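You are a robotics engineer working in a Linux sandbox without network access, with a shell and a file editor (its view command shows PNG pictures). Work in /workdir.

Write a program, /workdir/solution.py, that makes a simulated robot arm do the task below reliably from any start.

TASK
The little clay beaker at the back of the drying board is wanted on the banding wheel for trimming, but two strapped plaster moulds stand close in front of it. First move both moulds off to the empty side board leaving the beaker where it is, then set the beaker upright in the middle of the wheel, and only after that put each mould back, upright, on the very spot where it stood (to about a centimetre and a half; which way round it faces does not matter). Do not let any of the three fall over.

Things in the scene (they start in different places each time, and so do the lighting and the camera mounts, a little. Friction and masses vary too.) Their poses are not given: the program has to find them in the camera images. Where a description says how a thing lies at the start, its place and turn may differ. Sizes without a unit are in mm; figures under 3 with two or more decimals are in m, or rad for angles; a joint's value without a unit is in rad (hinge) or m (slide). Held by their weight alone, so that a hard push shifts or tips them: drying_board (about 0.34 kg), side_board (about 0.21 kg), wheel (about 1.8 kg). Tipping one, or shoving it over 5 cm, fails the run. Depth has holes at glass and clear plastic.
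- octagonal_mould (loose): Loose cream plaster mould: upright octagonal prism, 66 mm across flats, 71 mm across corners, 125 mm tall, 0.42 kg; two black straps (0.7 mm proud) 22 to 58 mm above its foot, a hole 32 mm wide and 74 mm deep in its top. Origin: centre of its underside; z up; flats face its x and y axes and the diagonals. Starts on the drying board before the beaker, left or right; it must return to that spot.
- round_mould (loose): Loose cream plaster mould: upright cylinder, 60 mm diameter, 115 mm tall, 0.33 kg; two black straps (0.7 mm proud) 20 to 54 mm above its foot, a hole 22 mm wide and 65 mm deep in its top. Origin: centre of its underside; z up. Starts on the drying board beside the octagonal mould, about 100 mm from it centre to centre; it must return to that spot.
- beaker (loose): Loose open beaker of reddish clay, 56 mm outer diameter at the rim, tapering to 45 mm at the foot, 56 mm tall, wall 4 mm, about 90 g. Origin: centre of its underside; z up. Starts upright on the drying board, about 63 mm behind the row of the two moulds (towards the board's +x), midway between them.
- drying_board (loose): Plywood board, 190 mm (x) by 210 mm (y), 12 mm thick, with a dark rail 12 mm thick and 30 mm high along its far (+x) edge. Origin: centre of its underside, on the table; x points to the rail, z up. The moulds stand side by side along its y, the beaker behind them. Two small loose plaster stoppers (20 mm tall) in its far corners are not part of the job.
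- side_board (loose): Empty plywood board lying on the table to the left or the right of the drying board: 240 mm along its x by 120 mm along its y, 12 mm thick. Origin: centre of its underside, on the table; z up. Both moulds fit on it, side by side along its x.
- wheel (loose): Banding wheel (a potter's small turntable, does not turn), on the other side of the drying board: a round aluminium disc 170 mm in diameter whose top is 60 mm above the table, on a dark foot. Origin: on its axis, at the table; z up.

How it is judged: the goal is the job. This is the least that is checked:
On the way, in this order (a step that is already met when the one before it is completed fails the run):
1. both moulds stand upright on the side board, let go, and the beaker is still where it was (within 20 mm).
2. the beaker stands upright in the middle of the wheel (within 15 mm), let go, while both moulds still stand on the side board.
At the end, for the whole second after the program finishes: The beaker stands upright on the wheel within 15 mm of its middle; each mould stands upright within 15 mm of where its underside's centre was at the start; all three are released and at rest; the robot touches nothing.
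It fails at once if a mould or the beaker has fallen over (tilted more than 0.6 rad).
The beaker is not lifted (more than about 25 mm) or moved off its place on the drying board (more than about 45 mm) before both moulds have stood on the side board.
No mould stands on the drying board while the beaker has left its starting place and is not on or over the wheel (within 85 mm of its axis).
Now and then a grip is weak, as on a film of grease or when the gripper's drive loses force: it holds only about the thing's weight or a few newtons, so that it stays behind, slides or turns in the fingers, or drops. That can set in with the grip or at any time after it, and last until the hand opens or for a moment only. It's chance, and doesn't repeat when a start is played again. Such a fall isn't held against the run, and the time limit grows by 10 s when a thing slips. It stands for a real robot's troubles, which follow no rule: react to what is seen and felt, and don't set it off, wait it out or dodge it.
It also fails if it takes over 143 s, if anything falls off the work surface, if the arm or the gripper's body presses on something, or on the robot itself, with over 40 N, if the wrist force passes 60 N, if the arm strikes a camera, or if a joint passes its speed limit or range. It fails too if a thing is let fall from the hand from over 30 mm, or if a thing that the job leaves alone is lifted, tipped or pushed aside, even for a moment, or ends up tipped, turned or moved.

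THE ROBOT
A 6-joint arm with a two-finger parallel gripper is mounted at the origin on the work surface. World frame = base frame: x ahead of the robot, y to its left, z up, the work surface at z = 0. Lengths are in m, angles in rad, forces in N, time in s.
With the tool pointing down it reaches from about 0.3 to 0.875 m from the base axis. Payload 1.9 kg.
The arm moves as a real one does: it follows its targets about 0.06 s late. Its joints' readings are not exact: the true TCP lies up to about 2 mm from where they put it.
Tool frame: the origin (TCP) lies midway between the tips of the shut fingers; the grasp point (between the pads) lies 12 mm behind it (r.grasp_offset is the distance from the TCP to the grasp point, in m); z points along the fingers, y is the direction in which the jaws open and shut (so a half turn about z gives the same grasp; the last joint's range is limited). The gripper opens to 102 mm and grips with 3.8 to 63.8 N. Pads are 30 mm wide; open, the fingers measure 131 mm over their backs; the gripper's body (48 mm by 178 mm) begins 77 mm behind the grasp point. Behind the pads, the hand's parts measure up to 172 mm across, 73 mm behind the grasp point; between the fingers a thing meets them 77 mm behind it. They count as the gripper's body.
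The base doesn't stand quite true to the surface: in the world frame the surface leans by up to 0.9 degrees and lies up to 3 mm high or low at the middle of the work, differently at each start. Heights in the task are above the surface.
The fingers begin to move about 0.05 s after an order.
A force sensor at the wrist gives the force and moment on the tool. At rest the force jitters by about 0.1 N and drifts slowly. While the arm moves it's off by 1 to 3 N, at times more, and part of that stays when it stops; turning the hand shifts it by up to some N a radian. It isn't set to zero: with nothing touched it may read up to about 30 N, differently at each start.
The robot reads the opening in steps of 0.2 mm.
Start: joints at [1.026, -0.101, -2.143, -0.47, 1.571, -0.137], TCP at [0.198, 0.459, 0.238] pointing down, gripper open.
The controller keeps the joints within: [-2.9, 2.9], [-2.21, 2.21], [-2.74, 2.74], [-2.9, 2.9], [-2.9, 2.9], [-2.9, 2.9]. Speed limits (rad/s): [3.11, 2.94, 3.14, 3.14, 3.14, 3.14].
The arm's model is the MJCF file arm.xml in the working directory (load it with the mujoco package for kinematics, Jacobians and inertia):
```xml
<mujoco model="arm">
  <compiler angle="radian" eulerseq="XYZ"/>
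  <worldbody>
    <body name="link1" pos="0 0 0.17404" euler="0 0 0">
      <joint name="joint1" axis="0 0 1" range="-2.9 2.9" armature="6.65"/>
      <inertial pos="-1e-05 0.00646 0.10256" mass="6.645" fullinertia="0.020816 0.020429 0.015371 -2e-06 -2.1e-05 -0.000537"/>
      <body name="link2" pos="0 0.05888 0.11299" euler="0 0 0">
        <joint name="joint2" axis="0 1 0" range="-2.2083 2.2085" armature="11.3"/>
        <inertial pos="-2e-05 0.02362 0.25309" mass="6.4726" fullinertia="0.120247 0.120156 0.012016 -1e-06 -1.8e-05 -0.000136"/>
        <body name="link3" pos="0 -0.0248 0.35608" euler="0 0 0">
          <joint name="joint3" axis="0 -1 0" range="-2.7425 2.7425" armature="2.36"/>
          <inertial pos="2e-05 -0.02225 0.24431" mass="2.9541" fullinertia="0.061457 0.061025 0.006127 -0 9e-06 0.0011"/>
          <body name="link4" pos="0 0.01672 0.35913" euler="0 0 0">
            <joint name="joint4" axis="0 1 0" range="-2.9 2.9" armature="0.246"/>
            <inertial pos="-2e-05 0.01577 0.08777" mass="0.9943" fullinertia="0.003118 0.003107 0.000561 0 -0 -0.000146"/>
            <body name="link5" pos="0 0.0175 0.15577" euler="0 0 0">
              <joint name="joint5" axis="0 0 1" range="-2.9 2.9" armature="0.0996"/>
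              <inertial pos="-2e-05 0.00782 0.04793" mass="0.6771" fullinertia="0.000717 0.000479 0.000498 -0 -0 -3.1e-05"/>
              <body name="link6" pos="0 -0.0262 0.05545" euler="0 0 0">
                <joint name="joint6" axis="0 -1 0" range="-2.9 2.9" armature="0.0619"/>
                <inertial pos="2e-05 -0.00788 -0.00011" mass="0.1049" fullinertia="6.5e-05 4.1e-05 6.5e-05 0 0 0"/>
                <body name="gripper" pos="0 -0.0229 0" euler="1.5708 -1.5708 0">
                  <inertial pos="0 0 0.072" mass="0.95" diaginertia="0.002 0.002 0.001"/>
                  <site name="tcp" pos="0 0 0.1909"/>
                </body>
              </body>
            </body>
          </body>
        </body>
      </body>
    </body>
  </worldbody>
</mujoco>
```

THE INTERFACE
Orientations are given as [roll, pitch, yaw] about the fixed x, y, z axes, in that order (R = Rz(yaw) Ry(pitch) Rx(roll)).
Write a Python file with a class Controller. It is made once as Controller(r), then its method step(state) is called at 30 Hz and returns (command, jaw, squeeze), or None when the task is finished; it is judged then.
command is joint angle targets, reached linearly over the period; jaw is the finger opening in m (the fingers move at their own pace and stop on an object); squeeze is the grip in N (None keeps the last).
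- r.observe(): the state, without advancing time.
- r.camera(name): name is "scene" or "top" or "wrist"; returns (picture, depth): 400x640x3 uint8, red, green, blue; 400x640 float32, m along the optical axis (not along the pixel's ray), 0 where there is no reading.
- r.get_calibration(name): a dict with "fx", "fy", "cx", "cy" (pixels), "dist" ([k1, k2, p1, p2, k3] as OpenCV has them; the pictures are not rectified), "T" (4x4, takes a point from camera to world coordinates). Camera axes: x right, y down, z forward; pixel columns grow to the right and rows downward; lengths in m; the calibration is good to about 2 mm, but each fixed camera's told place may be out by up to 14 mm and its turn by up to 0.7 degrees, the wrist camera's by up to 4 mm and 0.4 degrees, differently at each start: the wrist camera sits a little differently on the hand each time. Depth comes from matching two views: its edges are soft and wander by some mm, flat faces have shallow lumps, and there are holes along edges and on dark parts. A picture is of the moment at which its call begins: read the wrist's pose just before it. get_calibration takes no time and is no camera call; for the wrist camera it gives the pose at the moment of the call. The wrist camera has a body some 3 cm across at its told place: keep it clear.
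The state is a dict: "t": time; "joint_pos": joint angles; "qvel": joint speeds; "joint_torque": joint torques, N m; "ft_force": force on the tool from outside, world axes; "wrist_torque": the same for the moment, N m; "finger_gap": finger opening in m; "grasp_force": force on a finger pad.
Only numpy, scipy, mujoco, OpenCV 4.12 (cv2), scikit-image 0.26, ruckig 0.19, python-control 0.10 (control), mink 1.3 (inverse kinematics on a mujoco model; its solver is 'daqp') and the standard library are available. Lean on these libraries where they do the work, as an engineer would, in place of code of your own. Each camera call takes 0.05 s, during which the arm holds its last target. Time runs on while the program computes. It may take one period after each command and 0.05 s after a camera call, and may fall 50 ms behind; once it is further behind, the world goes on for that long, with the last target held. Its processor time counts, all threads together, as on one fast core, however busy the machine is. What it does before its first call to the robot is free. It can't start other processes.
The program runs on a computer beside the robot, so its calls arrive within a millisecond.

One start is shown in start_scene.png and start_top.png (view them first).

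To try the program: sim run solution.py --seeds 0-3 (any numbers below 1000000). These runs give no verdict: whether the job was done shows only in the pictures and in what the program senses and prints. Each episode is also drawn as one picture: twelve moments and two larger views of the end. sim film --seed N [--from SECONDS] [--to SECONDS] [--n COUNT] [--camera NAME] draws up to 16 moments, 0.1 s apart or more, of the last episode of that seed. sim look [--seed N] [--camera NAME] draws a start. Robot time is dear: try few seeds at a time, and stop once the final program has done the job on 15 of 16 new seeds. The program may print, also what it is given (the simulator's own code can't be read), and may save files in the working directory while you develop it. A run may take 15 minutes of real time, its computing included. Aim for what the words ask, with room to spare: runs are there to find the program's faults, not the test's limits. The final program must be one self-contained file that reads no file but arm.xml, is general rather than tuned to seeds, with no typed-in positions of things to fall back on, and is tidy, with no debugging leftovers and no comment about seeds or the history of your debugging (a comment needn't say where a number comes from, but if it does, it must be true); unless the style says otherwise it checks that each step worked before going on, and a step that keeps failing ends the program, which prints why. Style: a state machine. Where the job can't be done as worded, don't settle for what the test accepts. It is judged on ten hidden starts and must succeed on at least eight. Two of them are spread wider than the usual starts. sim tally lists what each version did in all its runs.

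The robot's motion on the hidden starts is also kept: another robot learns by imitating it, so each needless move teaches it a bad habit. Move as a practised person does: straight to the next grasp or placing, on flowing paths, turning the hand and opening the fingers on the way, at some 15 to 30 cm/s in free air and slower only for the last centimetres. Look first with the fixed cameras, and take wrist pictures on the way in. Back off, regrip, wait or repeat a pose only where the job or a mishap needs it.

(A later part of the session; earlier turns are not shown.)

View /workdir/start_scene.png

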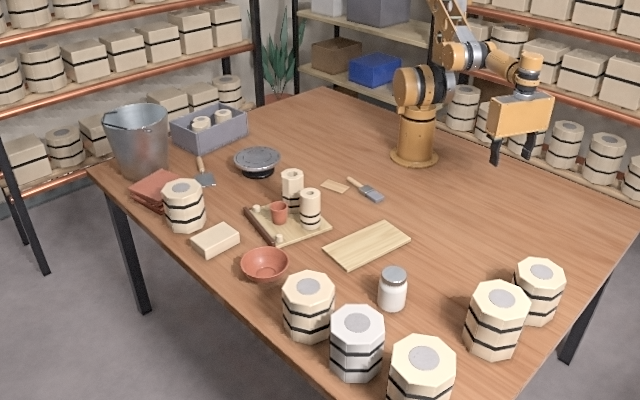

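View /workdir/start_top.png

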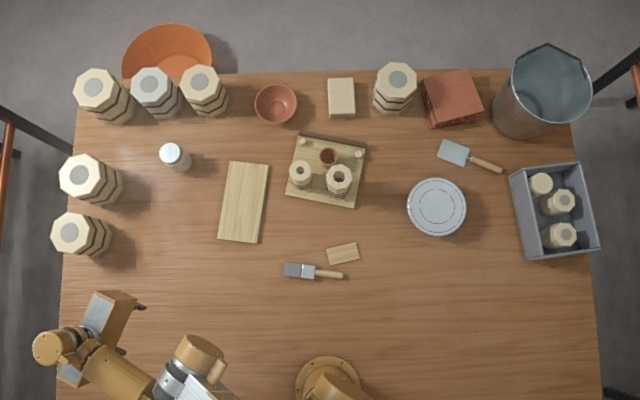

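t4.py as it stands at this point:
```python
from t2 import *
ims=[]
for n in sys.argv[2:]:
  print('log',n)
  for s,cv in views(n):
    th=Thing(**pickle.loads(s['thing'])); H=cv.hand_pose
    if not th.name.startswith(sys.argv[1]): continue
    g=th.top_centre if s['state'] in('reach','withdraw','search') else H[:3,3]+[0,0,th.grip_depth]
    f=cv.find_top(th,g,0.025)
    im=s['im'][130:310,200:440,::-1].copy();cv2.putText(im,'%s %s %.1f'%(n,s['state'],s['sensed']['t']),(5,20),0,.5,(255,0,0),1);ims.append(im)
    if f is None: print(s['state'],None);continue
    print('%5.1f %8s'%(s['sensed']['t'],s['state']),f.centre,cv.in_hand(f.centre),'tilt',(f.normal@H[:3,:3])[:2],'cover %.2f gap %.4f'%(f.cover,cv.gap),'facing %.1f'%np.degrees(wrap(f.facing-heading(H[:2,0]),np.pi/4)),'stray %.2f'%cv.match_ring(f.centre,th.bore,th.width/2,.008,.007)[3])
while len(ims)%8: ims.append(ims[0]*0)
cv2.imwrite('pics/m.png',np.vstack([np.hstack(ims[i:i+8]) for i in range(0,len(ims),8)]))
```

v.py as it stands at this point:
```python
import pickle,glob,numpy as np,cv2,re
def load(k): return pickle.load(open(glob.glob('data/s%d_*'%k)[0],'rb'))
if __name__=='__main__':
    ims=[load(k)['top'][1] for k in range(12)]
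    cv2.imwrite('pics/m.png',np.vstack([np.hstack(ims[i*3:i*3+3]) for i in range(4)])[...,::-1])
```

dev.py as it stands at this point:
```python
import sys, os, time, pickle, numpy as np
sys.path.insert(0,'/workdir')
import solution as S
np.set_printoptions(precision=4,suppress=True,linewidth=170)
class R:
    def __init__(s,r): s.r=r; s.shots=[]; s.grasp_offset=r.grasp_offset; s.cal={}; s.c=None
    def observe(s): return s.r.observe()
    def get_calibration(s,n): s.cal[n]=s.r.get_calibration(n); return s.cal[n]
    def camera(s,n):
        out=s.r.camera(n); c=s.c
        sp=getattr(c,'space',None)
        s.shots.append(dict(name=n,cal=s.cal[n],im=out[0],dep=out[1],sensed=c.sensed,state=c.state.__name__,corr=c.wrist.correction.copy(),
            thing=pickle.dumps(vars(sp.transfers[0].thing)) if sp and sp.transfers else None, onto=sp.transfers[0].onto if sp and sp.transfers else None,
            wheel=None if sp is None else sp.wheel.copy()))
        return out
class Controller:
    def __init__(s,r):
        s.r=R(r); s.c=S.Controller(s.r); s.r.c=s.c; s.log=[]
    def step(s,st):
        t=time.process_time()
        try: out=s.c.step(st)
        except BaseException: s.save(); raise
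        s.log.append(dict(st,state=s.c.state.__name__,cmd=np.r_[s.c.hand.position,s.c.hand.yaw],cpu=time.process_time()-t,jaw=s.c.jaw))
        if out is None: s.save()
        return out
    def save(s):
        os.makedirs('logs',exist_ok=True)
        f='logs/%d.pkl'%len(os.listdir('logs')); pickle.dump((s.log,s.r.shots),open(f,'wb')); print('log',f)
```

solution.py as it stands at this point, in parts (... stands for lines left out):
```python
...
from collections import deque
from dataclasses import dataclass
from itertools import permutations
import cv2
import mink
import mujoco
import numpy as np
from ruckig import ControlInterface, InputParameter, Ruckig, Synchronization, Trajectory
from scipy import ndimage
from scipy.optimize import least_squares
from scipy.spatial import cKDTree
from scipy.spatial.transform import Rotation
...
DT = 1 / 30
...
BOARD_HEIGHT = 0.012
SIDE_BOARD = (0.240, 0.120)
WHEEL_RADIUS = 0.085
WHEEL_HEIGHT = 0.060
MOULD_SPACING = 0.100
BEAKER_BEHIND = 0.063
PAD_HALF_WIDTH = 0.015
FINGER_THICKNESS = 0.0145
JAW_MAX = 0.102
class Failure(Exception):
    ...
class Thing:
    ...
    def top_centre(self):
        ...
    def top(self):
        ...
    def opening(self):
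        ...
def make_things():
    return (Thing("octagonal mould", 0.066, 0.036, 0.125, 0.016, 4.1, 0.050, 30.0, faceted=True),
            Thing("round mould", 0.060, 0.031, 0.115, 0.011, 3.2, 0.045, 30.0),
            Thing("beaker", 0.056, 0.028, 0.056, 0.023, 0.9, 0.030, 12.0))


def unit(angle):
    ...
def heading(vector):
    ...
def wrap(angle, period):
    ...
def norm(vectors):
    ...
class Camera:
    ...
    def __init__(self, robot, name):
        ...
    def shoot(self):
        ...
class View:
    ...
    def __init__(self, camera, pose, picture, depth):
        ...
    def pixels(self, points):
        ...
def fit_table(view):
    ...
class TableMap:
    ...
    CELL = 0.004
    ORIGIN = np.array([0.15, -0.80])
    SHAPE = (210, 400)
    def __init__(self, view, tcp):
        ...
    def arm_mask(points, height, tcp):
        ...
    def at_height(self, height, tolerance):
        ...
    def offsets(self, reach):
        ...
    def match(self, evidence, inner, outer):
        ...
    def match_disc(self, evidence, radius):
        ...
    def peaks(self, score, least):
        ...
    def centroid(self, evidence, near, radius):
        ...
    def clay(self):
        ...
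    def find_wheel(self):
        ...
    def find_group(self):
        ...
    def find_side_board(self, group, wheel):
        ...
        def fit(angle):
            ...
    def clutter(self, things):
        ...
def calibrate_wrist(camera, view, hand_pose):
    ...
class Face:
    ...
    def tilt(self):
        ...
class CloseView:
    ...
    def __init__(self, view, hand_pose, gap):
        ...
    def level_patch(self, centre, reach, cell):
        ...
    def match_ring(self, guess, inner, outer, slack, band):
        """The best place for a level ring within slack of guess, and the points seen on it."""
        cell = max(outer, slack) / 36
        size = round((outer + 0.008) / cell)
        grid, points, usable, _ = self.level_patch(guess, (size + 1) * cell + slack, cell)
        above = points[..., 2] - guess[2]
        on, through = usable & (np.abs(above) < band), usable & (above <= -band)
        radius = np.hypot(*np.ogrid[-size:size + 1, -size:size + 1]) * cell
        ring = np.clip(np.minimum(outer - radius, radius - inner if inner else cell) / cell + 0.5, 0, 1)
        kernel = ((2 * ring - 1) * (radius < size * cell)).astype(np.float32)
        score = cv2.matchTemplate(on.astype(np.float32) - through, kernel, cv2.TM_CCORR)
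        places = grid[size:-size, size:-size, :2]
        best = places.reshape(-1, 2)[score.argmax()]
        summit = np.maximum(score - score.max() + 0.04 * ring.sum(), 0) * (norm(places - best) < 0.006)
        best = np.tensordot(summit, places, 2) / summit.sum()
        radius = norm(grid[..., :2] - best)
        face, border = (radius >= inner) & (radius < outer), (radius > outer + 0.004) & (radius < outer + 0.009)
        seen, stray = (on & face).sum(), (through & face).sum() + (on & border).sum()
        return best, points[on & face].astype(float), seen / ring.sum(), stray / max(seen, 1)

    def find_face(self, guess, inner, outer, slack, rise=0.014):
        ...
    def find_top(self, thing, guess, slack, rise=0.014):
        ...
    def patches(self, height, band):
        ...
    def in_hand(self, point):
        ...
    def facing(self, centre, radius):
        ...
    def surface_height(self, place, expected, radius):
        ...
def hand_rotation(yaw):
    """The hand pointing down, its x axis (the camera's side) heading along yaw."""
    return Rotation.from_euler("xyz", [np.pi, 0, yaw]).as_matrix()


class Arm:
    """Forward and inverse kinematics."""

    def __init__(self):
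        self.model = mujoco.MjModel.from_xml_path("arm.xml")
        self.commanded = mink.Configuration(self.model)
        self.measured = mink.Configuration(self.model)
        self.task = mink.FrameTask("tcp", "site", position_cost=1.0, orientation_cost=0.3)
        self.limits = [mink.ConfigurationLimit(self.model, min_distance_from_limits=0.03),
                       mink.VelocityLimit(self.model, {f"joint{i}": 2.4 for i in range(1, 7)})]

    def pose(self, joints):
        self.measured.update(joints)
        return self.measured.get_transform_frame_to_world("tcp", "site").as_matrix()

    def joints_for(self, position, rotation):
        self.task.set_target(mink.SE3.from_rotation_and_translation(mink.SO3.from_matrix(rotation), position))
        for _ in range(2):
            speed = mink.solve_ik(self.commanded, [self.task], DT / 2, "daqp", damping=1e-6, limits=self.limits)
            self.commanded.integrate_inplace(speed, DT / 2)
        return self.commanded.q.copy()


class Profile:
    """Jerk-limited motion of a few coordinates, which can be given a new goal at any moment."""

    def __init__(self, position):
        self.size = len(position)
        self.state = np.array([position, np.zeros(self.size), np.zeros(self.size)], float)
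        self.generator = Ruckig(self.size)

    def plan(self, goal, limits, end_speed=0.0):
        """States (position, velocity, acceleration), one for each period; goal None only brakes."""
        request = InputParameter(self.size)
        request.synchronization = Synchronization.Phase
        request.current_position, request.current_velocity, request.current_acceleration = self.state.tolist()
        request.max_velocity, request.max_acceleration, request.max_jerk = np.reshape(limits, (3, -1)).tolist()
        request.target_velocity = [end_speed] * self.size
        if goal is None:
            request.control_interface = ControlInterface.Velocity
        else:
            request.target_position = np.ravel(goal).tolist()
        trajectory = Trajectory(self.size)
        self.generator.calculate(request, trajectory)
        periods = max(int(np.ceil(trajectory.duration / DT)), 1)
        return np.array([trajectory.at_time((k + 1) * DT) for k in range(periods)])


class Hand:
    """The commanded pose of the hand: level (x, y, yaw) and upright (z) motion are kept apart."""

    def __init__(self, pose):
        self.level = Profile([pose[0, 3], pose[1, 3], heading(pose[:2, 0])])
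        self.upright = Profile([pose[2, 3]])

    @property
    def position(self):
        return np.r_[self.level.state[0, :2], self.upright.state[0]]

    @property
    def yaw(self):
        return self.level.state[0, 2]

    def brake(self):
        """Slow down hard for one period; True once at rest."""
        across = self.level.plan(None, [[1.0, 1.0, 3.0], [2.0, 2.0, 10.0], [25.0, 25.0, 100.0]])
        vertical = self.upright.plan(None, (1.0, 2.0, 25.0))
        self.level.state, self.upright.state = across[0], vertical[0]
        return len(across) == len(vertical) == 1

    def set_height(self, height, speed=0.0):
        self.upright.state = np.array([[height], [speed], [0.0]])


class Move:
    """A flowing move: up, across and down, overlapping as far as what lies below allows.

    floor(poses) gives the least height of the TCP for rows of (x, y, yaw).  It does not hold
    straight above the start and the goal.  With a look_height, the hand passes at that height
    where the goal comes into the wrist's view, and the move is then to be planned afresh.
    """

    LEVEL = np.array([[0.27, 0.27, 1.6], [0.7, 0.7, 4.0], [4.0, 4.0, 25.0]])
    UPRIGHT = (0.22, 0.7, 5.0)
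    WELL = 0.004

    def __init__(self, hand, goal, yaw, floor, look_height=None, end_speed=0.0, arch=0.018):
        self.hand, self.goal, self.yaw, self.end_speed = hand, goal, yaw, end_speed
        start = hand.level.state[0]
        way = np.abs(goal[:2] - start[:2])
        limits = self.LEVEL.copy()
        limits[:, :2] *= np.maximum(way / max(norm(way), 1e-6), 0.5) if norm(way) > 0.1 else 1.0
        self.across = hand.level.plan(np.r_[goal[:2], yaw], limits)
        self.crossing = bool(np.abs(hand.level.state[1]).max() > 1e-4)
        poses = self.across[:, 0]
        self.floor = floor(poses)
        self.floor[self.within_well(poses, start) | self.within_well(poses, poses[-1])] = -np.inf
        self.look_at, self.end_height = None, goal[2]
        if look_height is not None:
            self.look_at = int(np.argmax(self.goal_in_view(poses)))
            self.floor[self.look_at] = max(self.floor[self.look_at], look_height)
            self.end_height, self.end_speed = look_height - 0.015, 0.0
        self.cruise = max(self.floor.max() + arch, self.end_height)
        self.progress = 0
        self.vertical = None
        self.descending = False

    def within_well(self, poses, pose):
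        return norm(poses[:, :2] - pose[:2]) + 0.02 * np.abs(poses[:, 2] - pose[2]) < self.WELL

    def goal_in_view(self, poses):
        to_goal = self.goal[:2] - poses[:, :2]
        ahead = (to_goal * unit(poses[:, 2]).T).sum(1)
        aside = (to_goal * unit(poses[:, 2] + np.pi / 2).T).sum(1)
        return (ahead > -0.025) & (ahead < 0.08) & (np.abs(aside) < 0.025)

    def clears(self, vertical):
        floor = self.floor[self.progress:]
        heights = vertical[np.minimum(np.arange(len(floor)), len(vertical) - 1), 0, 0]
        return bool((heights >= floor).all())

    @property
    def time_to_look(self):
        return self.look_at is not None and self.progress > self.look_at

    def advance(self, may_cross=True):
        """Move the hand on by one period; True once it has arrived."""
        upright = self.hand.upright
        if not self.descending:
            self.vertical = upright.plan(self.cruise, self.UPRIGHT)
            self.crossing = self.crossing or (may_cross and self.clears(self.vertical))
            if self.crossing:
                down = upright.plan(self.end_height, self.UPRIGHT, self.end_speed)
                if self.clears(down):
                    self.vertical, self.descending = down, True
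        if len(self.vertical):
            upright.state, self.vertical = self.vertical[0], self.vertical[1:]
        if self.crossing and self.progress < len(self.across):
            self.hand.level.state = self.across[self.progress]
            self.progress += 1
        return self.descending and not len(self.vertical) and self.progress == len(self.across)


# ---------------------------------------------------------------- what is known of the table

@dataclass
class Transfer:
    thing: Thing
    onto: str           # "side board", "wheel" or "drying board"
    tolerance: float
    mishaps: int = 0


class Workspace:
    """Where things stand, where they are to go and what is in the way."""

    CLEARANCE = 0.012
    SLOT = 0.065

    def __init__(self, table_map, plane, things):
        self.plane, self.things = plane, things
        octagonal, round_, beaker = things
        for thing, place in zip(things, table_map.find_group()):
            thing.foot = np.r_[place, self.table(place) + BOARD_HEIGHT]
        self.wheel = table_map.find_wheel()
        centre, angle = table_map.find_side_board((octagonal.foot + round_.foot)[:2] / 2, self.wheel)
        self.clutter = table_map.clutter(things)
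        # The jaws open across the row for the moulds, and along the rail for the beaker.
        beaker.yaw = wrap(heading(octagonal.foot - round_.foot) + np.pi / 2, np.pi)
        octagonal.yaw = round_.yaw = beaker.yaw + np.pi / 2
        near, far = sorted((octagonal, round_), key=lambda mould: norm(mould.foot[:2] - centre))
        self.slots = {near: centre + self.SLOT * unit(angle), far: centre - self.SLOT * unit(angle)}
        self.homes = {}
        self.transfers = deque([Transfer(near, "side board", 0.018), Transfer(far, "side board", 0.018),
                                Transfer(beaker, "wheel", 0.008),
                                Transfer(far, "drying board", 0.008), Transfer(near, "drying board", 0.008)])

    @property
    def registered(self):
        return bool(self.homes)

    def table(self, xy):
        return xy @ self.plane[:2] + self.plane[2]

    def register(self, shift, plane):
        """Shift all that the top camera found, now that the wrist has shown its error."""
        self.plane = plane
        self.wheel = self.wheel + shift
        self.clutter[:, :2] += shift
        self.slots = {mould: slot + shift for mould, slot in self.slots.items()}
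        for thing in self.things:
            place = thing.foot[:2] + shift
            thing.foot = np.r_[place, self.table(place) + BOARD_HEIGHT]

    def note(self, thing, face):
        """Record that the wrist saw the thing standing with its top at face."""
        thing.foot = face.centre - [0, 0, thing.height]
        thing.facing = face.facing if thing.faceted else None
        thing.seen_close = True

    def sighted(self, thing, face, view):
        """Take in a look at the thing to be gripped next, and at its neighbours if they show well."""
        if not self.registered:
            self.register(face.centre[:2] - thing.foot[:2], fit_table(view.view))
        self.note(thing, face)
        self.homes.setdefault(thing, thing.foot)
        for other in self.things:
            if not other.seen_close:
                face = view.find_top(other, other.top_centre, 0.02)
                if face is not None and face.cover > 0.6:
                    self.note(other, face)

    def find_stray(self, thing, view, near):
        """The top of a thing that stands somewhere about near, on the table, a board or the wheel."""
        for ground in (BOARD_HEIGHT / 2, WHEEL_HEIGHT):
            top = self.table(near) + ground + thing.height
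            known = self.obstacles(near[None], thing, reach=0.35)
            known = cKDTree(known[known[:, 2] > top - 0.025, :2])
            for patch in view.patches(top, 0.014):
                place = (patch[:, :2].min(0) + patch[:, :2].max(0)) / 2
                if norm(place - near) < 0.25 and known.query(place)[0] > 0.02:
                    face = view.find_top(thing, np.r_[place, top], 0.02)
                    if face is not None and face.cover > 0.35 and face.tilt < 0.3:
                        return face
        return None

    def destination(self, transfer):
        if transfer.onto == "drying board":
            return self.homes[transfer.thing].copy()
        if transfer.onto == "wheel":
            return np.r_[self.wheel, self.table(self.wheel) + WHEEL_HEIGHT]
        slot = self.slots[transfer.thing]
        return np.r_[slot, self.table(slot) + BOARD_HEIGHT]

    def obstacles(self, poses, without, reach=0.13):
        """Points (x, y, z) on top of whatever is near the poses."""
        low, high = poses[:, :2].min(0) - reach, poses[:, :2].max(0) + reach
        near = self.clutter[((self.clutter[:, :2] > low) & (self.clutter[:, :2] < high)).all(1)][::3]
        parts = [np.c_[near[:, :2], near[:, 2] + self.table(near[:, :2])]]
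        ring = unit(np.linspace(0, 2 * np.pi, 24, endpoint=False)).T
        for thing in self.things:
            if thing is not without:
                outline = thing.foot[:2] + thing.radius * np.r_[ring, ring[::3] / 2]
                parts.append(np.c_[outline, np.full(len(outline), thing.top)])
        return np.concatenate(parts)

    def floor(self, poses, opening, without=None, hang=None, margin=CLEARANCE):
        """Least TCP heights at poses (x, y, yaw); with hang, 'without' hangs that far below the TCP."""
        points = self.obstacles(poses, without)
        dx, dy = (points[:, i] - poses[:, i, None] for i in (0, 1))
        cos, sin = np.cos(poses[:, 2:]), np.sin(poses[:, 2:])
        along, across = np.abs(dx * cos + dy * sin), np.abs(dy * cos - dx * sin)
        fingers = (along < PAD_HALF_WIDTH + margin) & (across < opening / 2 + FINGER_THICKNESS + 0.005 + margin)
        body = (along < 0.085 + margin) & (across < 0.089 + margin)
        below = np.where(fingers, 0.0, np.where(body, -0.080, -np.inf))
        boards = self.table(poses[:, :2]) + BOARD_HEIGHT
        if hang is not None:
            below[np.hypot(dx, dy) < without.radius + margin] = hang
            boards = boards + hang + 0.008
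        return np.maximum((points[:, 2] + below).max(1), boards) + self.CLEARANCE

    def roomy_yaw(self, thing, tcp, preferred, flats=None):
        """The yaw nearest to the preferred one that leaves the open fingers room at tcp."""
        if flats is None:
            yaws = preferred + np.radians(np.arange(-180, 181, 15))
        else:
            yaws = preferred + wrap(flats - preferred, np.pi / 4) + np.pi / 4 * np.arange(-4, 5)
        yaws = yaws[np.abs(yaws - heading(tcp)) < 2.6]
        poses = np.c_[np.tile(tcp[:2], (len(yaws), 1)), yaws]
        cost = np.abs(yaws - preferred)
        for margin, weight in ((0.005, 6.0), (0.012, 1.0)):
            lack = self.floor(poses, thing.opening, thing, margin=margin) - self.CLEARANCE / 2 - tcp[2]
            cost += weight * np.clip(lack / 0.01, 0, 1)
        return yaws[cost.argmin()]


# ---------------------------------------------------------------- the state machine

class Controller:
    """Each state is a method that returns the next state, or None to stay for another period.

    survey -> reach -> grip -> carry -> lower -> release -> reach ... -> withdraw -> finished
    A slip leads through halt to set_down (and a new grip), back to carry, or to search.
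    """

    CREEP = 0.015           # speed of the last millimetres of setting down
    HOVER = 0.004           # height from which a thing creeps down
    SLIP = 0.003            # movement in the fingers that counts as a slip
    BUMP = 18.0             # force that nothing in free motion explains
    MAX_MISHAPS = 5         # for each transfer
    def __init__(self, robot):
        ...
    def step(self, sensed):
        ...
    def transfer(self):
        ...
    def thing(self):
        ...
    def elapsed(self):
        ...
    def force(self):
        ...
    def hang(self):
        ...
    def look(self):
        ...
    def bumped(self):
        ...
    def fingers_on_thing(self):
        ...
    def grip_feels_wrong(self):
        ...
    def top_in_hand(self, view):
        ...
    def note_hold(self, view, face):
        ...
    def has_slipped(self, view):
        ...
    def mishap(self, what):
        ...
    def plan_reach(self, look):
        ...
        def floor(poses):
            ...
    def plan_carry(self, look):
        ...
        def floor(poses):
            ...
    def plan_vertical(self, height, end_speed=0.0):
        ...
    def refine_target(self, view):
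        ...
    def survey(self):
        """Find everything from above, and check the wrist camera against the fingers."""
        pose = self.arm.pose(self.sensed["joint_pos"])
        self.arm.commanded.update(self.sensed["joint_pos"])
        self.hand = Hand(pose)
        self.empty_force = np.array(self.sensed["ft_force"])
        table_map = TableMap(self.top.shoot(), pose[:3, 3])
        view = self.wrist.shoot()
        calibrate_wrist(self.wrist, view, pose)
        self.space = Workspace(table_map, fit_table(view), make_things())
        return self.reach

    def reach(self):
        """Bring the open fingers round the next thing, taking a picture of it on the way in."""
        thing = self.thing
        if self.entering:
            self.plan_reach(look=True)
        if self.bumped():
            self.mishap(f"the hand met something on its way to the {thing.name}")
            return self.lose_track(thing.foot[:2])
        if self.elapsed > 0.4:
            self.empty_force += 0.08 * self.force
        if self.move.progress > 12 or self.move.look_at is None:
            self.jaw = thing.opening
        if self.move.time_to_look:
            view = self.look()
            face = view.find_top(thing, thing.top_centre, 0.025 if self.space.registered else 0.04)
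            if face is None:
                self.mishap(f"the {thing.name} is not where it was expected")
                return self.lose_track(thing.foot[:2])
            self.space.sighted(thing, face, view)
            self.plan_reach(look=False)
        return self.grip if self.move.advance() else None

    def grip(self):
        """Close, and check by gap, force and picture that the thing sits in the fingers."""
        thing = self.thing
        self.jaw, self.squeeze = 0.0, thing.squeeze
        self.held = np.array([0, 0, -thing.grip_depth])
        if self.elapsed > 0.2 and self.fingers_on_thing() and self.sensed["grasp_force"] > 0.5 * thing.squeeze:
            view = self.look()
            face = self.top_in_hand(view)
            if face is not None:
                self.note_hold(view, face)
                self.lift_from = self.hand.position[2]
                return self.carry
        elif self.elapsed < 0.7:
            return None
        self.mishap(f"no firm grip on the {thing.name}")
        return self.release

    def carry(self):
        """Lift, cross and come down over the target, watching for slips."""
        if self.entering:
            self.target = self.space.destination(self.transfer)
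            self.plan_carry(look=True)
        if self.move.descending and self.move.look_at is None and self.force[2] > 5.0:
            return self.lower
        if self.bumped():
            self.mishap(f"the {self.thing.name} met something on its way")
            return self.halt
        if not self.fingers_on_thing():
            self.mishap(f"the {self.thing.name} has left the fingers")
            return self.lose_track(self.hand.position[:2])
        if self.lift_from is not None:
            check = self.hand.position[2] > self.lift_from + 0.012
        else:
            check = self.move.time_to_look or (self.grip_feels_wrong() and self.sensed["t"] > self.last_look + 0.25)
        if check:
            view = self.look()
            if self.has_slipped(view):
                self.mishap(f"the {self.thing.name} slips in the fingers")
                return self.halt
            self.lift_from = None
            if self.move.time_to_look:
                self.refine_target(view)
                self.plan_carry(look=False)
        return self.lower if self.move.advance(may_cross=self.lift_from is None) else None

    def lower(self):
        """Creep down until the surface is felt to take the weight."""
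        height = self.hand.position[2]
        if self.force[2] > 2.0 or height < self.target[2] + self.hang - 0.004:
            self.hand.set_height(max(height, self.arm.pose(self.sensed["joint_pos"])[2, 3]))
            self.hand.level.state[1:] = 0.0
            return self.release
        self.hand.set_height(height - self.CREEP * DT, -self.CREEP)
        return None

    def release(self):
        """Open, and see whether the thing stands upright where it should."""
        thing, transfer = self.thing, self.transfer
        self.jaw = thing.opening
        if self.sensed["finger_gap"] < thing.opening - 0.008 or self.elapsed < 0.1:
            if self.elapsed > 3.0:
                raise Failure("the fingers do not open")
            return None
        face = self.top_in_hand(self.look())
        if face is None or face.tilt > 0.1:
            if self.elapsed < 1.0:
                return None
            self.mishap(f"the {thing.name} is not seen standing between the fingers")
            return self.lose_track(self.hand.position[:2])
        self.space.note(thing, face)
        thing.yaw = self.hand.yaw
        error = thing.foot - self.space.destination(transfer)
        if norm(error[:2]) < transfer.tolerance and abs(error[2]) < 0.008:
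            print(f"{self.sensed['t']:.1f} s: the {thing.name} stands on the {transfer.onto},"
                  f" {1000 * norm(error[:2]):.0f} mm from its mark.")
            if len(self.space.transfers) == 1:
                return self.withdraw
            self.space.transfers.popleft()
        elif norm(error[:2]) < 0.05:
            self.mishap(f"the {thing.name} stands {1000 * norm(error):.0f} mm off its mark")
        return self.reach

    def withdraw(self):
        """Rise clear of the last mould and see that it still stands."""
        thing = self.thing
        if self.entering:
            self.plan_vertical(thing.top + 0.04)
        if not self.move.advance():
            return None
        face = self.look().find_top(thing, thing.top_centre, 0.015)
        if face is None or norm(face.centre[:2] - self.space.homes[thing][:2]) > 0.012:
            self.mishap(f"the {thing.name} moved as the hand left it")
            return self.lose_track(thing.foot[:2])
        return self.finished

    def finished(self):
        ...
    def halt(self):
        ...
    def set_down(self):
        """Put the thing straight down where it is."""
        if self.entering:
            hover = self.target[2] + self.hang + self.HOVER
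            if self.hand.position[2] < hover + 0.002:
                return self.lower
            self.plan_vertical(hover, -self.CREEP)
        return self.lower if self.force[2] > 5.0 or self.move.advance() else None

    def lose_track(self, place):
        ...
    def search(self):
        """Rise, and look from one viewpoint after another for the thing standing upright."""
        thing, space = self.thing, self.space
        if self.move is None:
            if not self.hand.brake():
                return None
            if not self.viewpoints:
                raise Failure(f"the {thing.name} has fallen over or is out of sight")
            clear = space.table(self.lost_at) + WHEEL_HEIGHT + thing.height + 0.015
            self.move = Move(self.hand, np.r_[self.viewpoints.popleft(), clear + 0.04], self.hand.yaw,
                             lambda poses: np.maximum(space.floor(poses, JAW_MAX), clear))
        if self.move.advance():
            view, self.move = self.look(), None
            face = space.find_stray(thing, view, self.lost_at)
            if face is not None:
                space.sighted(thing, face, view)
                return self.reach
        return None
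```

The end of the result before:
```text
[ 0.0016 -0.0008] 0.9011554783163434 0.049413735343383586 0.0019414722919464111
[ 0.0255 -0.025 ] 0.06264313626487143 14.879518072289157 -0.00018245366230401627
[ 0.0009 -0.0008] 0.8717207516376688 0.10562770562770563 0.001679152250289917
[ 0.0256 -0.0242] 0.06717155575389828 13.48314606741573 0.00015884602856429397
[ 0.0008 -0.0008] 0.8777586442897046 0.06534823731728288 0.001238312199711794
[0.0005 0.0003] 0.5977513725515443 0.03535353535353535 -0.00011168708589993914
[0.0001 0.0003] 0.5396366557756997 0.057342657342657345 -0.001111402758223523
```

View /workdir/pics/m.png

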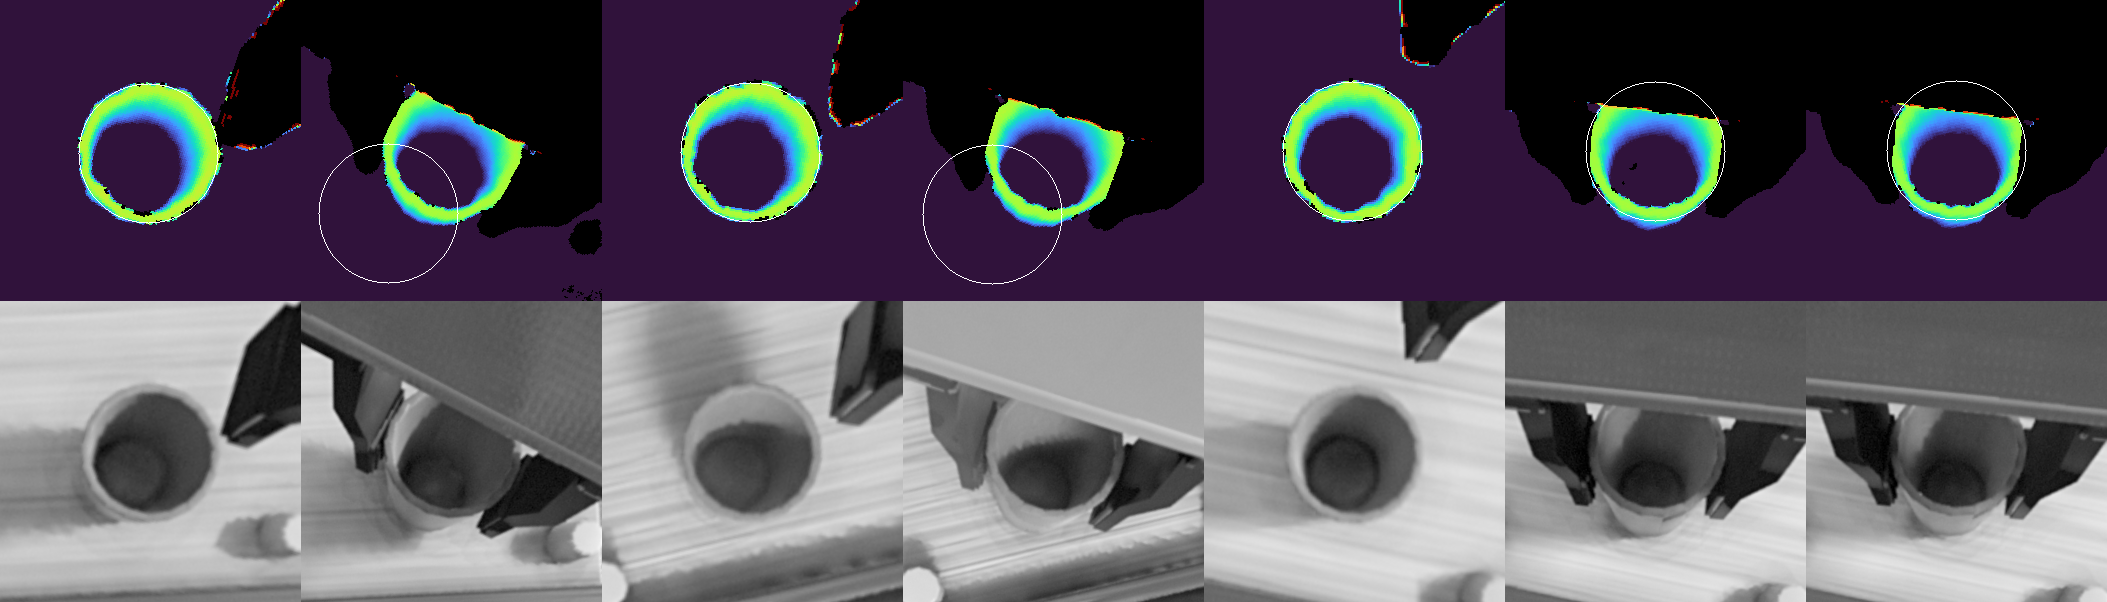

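```bash
cd /workdir; python - <<'E'
s=open('p2.py').read()
old=s[s.index("        kernel = ((2 * ring"):s.index("        places = grid[size")]
s=s.replace(old,'''        kernel = ring - (1 - ring) * np.where(radius < outer - cell, 0.3, radius < size * cell)
        score = (cv2.matchTemplate(np.float32(on), np.float32(kernel), cv2.TM_CCORR)
                 - cv2.matchTemplate(np.float32(through), np.float32(ring), cv2.TM_CCORR))
''')
s=s.replace("(ahead < 0.08)","(ahead < 0.035)")
open('p2.py','w').write(s)
E
cat p1.py p2.py p3.py > solution.py; python t4.py beak 1 2 3 4 | cut -c1-150; python t2.py 0 2>&1 | tail -1
cat > drop.py <<'E'
import mujoco,numpy as np,itertools,sys
from multiprocessing import Pool
def trial(a):
    depth,clear,v,seed=a; g=np.random.default_rng(seed)
    R,H,M=.031,.12,.37; W=M*9.81; z=clear+H-depth
    xml=f'''<mujoco><option timestep="0.001" cone="elliptic" impratio="10" integrator="implicitfast"/><default><geom solref="0.006 1" friction="{g.uniform(.4,.9)}"/></default><worldbody><geom type="plane" size="2 2 .1"/>
    <body pos="0 0 {z}" gravcomp="1"><joint name="x" type="slide" axis="1 0 0"/><joint name="y" type="slide" axis="0 1 0"/><inertial pos="0 0 0" mass="200" diaginertia="1 1 1"/>
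    <body pos="0 {R+.005} .012"><joint name="a" type="slide" axis="0 -1 0" damping="30" range="-.02 .031"/><geom name="a" type="box" size=".015 .005 .012" mass=".1" priority="1" condim="4" friction="1 .005"/></body>
    <body pos="0 {-R-.005} .012"><joint name="b" type="slide" axis="0 1 0" damping="30" range="-.02 .031"/><geom name="b" type="box" size=".015 .005 .012" mass=".1" priority="1" condim="4" friction="1 .005"/></body></body>
    <body pos="0 0 {clear+H/2}"><freejoint/><geom type="cylinder" size="{R} {H/2}" mass="{M}"/></body></worldbody><equality><joint joint1="a" joint2="b" solref=".004 1"/></equality></mujoco>'''
    m=mujoco.MjModel.from_xml_string(xml);d=mujoco.MjData(m)
    ang=g.uniform(-.5,.5); u=np.array([np.cos(ang),np.sin(ang)]); d.qvel[:2]=v*u; d.qvel[4:6]=v*u
    k=g.uniform(.2,1.0); grease=g.random()<.5; N=30; t0=.1; tb=9; sp=v
    for i in range(1600):
        t=i*.001
        if i==100:
            if grease: m.geom_friction[1:3,0]=k*W/60; m.geom_friction[1:3,1]*=k*W/60
            else: N=k*W/2
        if tb==9 and t>t0 and (d.qpos[2]>.004 or d.qpos[6]<H/2+.001): tb=t+(.1 if d.qpos[2]>.004 else .2)
        if t>tb: sp=max(0,sp-.002)
        d.qvel[:2]=sp*u
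        d.qfrc_applied[2:4]=N if (t<tb+(0 if d.qpos[2]>.004 else .3)) else -10
        if t>tb and d.qpos[2]>.004: tb=min(tb,t-.3)
        mujoco.mj_step(m,d)
        if d.xmat[-1,8]<np.cos(.6): return 1
    return 0
if __name__=='__main__':
  with Pool(4) as p:
    for v in(.16,.2,.27):
      for depth in(.025,.035,.048):
        print(v,depth,[(c,sum(p.map(trial,[(depth,c,v,s) for s in range(30)]))) for c in(.025,.035,.05,.065,.08)],flush=True)
E
time python drop.py
```

```text
log 1
 14.5    reach [0.6385 0.0258 0.0676] [ 0.0106 -0.0304  0.0565] tilt [-0.0039  0.003 ] cover 0.80 gap 0.0800 facing 16.9 stray 0.19
 15.4     grip [0.6395 0.0259 0.0691] [ 0.0004 -0.0003 -0.0303] tilt [0.0085 0.0118] cover 0.57 gap 0.0547 facing -2.1 stray 0.12
 15.7    carry [0.638  0.0255 0.0732] [ 0.0002 -0.0001 -0.0302] tilt [-0.0041  0.0117] cover 0.58 gap 0.0547 facing -2.3 stray 0.10
 17.3    carry [0.4917 0.31   0.1521] [ 0.0004 -0.0002 -0.0303] tilt [0.0071 0.0063] cover 0.59 gap 0.0547 facing -2.3 stray 0.09
 18.3  release [0.4734 0.3439 0.1157] [ 0.0006 -0.0006 -0.0304] tilt [0.0069 0.0203] cover 0.56 gap 0.0745 facing -1.6 stray 0.24
log 2
 14.3    reach [0.6892 0.0633 0.064 ] [ 0.0307 -0.0293  0.0532] tilt [0.0246 0.0014] cover 0.83 gap 0.0800 facing -4.9 stray 0.16
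 15.2     grip [0.6902 0.0637 0.0656] [ 0.0004 -0.0003 -0.0305] tilt [ 0.0196 -0.0027] cover 0.44 gap 0.0526 facing -0.2 stray 0.13
 15.6    carry [0.6891 0.0635 0.07  ] [ 0.0004 -0.0003 -0.0304] tilt [ 0.0218 -0.0045] cover 0.44 gap 0.0526 facing -0.5 stray 0.13
 17.1    carry [0.539  0.3354 0.1514] [ 0.0005 -0.0003 -0.0305] tilt [0.0304 0.0044] cover 0.44 gap 0.0526 facing -1.3 stray 0.11
 18.5  release [0.5161 0.3631 0.1138] [ 0.0006 -0.0005 -0.0306] tilt [ 0.0168 -0.0053] cover 0.49 gap 0.0735 facing -1.6 stray 0.19
log 3
 15.6    reach [0.712  0.0734 0.0636] [ 0.0137 -0.028   0.0592] tilt [0.0144 0.0176] cover 0.76 gap 0.0800 facing -4.4 stray 0.26
 16.5     grip [0.7133 0.0738 0.0652] [ 0.0005 -0.0005 -0.0304] tilt [ 0.0313 -0.0039] cover 0.55 gap 0.0543 facing 2.9 stray 0.11
 16.8    carry [0.7123 0.0734 0.0698] [ 0.0005 -0.0003 -0.0303] tilt [ 0.0181 -0.0123] cover 0.56 gap 0.0543 facing 2.9 stray 0.12
 18.2    carry [0.5583 0.2911 0.1524] [ 0.0004 -0.0002 -0.0304] tilt [ 0.0206 -0.0085] cover 0.53 gap 0.0543 facing 1.3 stray 0.12
 19.2  release [0.5359 0.3216 0.1147] [ 0.0008 -0.0007 -0.0304] tilt [0.0196 0.0003] cover 0.55 gap 0.0743 facing 1.1 stray 0.19
log 4
 14.1    reach [0.6314 0.0532 0.066 ] [ 0.0318 -0.0295  0.0542] tilt [0.0033 0.0157] cover 0.81 gap 0.0800 facing -5.4 stray 0.18
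 15.0     grip [0.6321 0.0539 0.0674] [-0.0001 -0.0005 -0.03  ] tilt [0.0059 0.0013] cover 0.55 gap 0.0538 facing 1.1 stray 0.10
 15.3    carry [0.6302 0.0535 0.0761] [-0.0008 -0.0001 -0.0337] tilt [-0.0078  0.0029] cover 0.47 gap 0.0517 facing 1.9 stray 0.09
 15.5     halt [0.6305 0.0538 0.098 ] [-0.0008 -0.0004 -0.0338] tilt [-0.012  -0.0033] cover 0.49 gap 0.0517 facing 2.0 stray 0.06
 16.3  release [0.6304 0.0532 0.0671] [-0.0007  0.0001 -0.0326] tilt [0.0024 0.0048] cover 0.55 gap 0.0730 facing 0.3 stray 0.13
 16.8     grip [0.6306 0.0537 0.0672] [-0.0007 -0.0005 -0.0289] tilt [0.004  0.0023] cover 0.53 gap 0.0526 facing 2.6 stray 0.10
 17.1    carry [0.6278 0.0535 0.0701] [-0.0009 -0.0003 -0.0288] tilt [0.009  0.0047] cover 0.53 gap 0.0526 facing 1.8 stray 0.09
 18.7    carry [0.5103 0.3601 0.1544] [-0.0009 -0.0004 -0.0288] tilt [ 0.0059 -0.0011] cover 0.54 gap 0.0526 facing -0.5 stray 0.05
 19.7  release [0.4959 0.3915 0.1181] [-0.0004 -0.0006 -0.029 ] tilt [-0.0021  0.0096] cover 0.59 gap 0.0735 facing -0.4 stray 0.15
AttributeError: 'CloseView' object has no attribute 'dbg'
0.16 0.025 [(0.025, 0), (0.035, 0), (0.05, 0), (0.065, 0), (0.08, 1)]
0.16 0.035 [(0.025, 5), (0.035, 0), (0.05, 0), (0.065, 0), (0.08, 1)]
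0.16 0.048 [(0.025, 7), (0.035, 5), (0.05, 0), (0.065, 0), (0.08, 0)]
0.2 0.025 [(0.025, 0), (0.035, 0), (0.05, 0), (0.065, 1), (0.08, 3)]
0.2 0.035 [(0.025, 10), (0.035, 0), (0.05, 0), (0.065, 0), (0.08, 3)]
0.2 0.048 [(0.025, 7), (0.035, 9), (0.05, 0), (0.065, 0), (0.08, 0)]
0.27 0.025 [(0.025, 2), (0.035, 0), (0.05, 1), (0.065, 3), (0.08, 5)]
0.27 0.035 [(0.025, 22), (0.035, 3), (0.05, 0), (0.065, 1), (0.08, 4)]
0.27 0.048 [(0.025, 20), (0.035, 22), (0.05, 0), (0.065, 0), (0.08, 1)]

real	0m13.950s
user	0m35.760s
sys	0m0.337s
```

```bash
cd /workdir; python - <<'E'
def rep(s,a,b):
    assert s.count(a)==1,a
    return s.replace(a,b)
s=open('solution.py').read()
s=rep(s,"4.1, 0.050, 30.0","4.1, 0.034, 20.0"); s=rep(s,"3.2, 0.045, 30.0","3.2, 0.034, 20.0")
s=rep(s,"[[0.27, 0.27, 1.6]","[[0.26, 0.26, 1.6]")
s=rep(s,'''        centre, angle = table_map.find_side_board((octagonal.foot + round_.foot)[:2] / 2, self.wheel)
''','''        middle = (octagonal.foot + round_.foot)[:2] / 2
        centre, angle = table_map.find_side_board(middle, self.wheel)
''')
s=rep(s,'''        self.slots = {near: centre''','''        if unit(angle) @ unit(heading(centre - middle)) < -0.6:
            angle += np.pi      # or the first mould would stand in the second one's way
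        self.slots = {near: centre''')
s=rep(s,'''        if self.move.descending and self.move.look_at is None and self.force[2] > 5.0:
            return self.lower
        if self.bumped():
''','''        landed = self.move.descending and self.force[2] > self.LANDING
        if landed and self.hand.position[2] < self.target[2] + self.hang + 0.01:
            return self.lower
        if landed or self.bumped():
''')
s=rep(s,"self.force[2] > 5.0 or self.move","self.force[2] > self.LANDING or self.move")
s=rep(s,"if self.force[2] > 2.0 or","if self.force[2] > self.TOUCH or")
s=rep(s,'''    BUMP = 18.0 ''','''    TOUCH = 2.0             # upward force that ends the creeping
    LANDING = 7.0           # the same while the hand is faster and the reading noisier
    BUMP = 18.0 ''')
a=s.index("        self.space.note(thing, face)\n        thing.yaw = self.hand.yaw"); b=s.index("    def withdraw")
s=s[:a]+'''        self.space.note(thing, face)
        thing.yaw = self.hand.yaw
        return self.after_standing()

    def after_standing(self):
        """The thing stands free: on to the next one if it is on its mark, else grip it again."""
        thing, transfer = self.thing, self.transfer
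        error = thing.foot - self.space.destination(transfer)
        if norm(error[:2]) < transfer.tolerance and abs(error[2]) < 0.008:
            print(f"{self.sensed['t']:.1f} s: the {thing.name} stands on the {transfer.onto},"
                  f" {1000 * norm(error[:2]):.0f} mm from its mark.")
            if len(self.space.transfers) == 1:
                return self.withdraw
            self.space.transfers.popleft()
        elif norm(error[:2]) < 0.05:
            self.mishap(f"the {thing.name} stands {1000 * norm(error):.0f} mm off its mark")
        return self.reach

'''+s[b:]
s=rep(s,"        thing, transfer = self.thing, self.transfer\n        self.jaw = thing.opening","        thing = self.thing\n        self.jaw = thing.opening")
s=rep(s,'''                space.sighted(thing, face, view)
                return self.reach''','''                space.sighted(thing, face, view)
                return self.after_standing()''')
s=rep(s,"self.plan_vertical(thing.top + 0.04)","self.plan_vertical(max(thing.top + 0.04, self.hand.position[2]))")
s=rep(s,'''        table_map = TableMap(self.top.shoot(), pose[:3, 3])
        view = self.wrist.shoot()
        calibrate_wrist(self.wrist, view, pose)
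        self.space = Workspace(table_map, fit_table(view), make_things())
        return self.reach
''','''        try:
            table_map = TableMap(self.top.shoot(), pose[:3, 3])
            view = self.wrist.shoot()
            self.space = Workspace(table_map, fit_table(view), make_things())
        except Failure:
            if self.elapsed > 1.5:
                raise
            return None
        calibrate_wrist(self.wrist, view, pose)
        return self.reach
''')
open('solution.py','w').write(s)
E
rm p1.py p2.py p3.py t1.py
cat > t3.py <<'E'
from v import load
from solution import *
class R:
    def __init__(s,D): s.D=D
    def get_calibration(s,n): return s.D[n][0]
    def camera(s,n): return s.D[n][1:]
top=lambda p:[round(float(x),2) for x in sorted([q[1] for q in p])[::-1][:4]]
for k in range(12):
    m=TableMap(Camera(R(load(k)),'top').shoot(),np.array([.198,.459,.238])); g=m.find_group(); w=m.find_wheel()
    grey = np.ptp(m.colour, axis=-1) <= 0.25 * m.colour.max(-1)
    sat=np.median((np.ptp(m.colour,axis=-1)/(m.colour.max(-1)+1))[norm(m.xy-w)<.07])
    pot = m.clay() * m.at_height(BOARD_HEIGHT + 0.030, 0.045).clip(0, 0.3) / 0.3
    c=m.colour[norm(m.xy-g[2])<.025]; 
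    l,r=sorted(g[:2],key=lambda p:-p[1]); mis=abs(norm(l-r)-.1)+norm((l+r)/2+.063*unit(heading(l-r)-np.pi/2)-g[2])
    print('wheel',top(m.peaks(m.match_disc(m.at_height(.06,.018)*grey,.085),.2)),'sat %.2f'%sat,'mould',top(m.peaks(m.match_disc(m.at_height(.124,.04),.032),.2)),'beaker',top(m.peaks(m.match_disc(pot,.027),.15)),np.percentile(c[:,0]/(c[:,1]+.1),[15,50]).round(2),'misfit %.3f'%mis)
E
python t3.py; sim run dev.py --seeds 5-10
```

```text
wheel [0.92] sat 0.01 mould [0.84, 0.65, 0.6, 0.41] beaker [0.64, 0.64, 0.64, 0.64] [1.38 1.67] misfit 0.028
wheel [0.92] sat 0.05 mould [0.83, 0.67, 0.66, 0.47] beaker [0.59, 0.59, 0.5, 0.48] [1.31 1.74] misfit 0.022
wheel [0.91] sat 0.05 mould [0.86, 0.63, 0.61, 0.61] beaker [0.63, 0.46, 0.37, 0.31] [1.36 1.93] misfit 0.025
wheel [0.9] sat 0.04 mould [0.82, 0.66, 0.6, 0.45] beaker [0.56, 0.56, 0.56, 0.56] [1.29 1.7 ] misfit 0.033
wheel [0.91] sat 0.02 mould [0.81, 0.6, 0.57, 0.57] beaker [0.64, 0.64, 0.45, 0.32] [1.36 1.76] misfit 0.013
wheel [0.92] sat 0.06 mould [0.84, 0.63, 0.6, 0.48] beaker [0.67, 0.44, 0.4, 0.39] [1.39 1.93] misfit 0.019
wheel [0.92] sat 0.03 mould [0.83, 0.76, 0.53, 0.44] beaker [0.68, 0.68, 0.46, 0.4] [1.34 1.6 ] misfit 0.014
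wheel [0.92] sat 0.05 mould [0.84, 0.74, 0.65, 0.52] beaker [0.68, 0.46, 0.42, 0.37] [1.37 1.95] misfit 0.025
wheel [0.91] sat 0.06 mould [0.85, 0.7, 0.63, 0.43] beaker [0.61, 0.61, 0.44, 0.38] [1.31 1.82] misfit 0.026
wheel [0.91] sat 0.01 mould [0.78, 0.68, 0.61, 0.5] beaker [0.55, 0.55, 0.55, 0.55] [0.   1.67] misfit 0.023
wheel [0.92] sat 0.04 mould [0.85, 0.63, 0.52, 0.41] beaker [0.69, 0.43, 0.4, 0.33] [1.4  1.69] misfit 0.017
wheel [0.93] sat 0.03 mould [0.75, 0.63, 0.59, 0.59] beaker [0.66, 0.66, 0.66, 0.66] [1.4  1.88] misfit 0.034
seed 5: ran (32.29 s, 0.21 s of it while the program computed)
  peaks (forces smoothed over 0.04 s; joint_speed as a share of its limit): {'wrist_N': 15.69, 'joint_speed': 0.27}
  printed:
    6.3 s: the round mould stands on the side board, 1 mm from its mark.
    12.4 s: the octagonal mould stands on the side board, 1 mm from its mark.
    18.0 s: the beaker stands on the wheel, 1 mm from its mark.
    24.5 s: the octagonal mould stands on the drying board, 1 mm from its mark.
    30.1 s: the round mould stands on the drying board, 1 mm from its mark.
    30.9 s: the job is done.
    log logs/5.pkl
seed 6: ran (33.02 s, 0.18 s of it while the program computed)
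  peaks (forces smoothed over 0.04 s; joint_speed as a share of its limit): {'wrist_N': 13.54, 'joint_speed': 0.23}
  printed:
    6.5 s: the octagonal mould stands on the side board, 1 mm from its mark.
    12.4 s: the round mould stands on the side board, 0 mm from its mark.
    18.4 s: the beaker stands on the wheel, 1 mm from its mark.
    25.4 s: the round mould stands on the drying board, 1 mm from its mark.
    30.8 s: the octagonal mould stands on the drying board, 1 mm from its mark.
    31.7 s: the job is done.
    log logs/7.pkl
seed 7: ran (33.42 s, 0.21 s of it while the program computed)
  peaks (forces smoothed over 0.04 s; joint_speed as a share of its limit): {'wrist_N': 13.66, 'joint_speed': 0.46}
  printed:
    6.3 s: the round mould stands on the side board, 1 mm from its mark.
    12.5 s: the octagonal mould stands on the side board, 1 mm from its mark.
    18.4 s: the beaker stands on the wheel, 1 mm from its mark.
    25.5 s: the octagonal mould stands on the drying board, 1 mm from its mark.
    31.2 s: the round mould stands on the drying board, 0 mm from its mark.
    32.1 s: the job is done.
    log logs/6.pkl
seed 8: ran (30.66 s, 0.26 s of it while the program computed)
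  peaks (forces smoothed over 0.04 s; joint_speed as a share of its limit): {'wrist_N': 11.5, 'joint_speed': 0.31}
  printed:
    5.6 s: the octagonal mould stands on the side board, 1 mm from its mark.
    10.9 s: the round mould stands on the side board, 1 mm from its mark.
    17.0 s: the beaker stands on the wheel, 1 mm from its mark.
    23.5 s: the round mould stands on the drying board, 1 mm from its mark.
    28.4 s: the octagonal mould stands on the drying board, 1 mm from its mark.
    29.2 s: the job is done.
    log logs/8.pkl
seed 9: ran (34.76 s, 0.21 s of it while the program computed)
  peaks (forces smoothed over 0.04 s; joint_speed as a share of its limit): {'wrist_N': 9.53, 'joint_speed': 0.27}
  printed:
    7.2 s: the octagonal mould stands on the side board, 1 mm from its mark.
    13.5 s: the round mould stands on the side board, 1 mm from its mark.
    19.7 s: the beaker stands on the wheel, 1 mm from its mark.
    26.8 s: the round mould stands on the drying board, 0 mm from its mark.
    32.6 s: the octagonal mould stands on the drying board, 0 mm from its mark.
    33.4 s: the job is done.
    log logs/10.pkl
seed 10: ran (32.12 s, 0.22 s of it while the program computed)
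  peaks (forces smoothed over 0.04 s; joint_speed as a share of its limit): {'wrist_N': 10.23, 'joint_speed': 0.36}
  printed:
    6.5 s: the round mould stands on the side board, 2 mm from its mark.
    12.2 s: the octagonal mould stands on the side board, 1 mm from its mark.
    18.3 s: the beaker stands on the wheel, 0 mm from its mark.
    24.9 s: the octagonal mould stands on the drying board, 1 mm from its mark.
    29.9 s: the round mould stands on the drying board, 1 mm from its mark.
    30.8 s: the job is done.
    log logs/9.pkl
seed 5 drawn, picture: /workdir/pics/film_23_5.png
seed 6 drawn, picture: /workdir/pics/film_23_6.png
seed 7 drawn, picture: /workdir/pics/film_23_7.png
seed 8 drawn, picture: /workdir/pics/film_23_8.png
seed 9 drawn, picture: /workdir/pics/film_23_9.png
seed 10 drawn, picture: /workdir/pics/film_23_10.png
6 run
```

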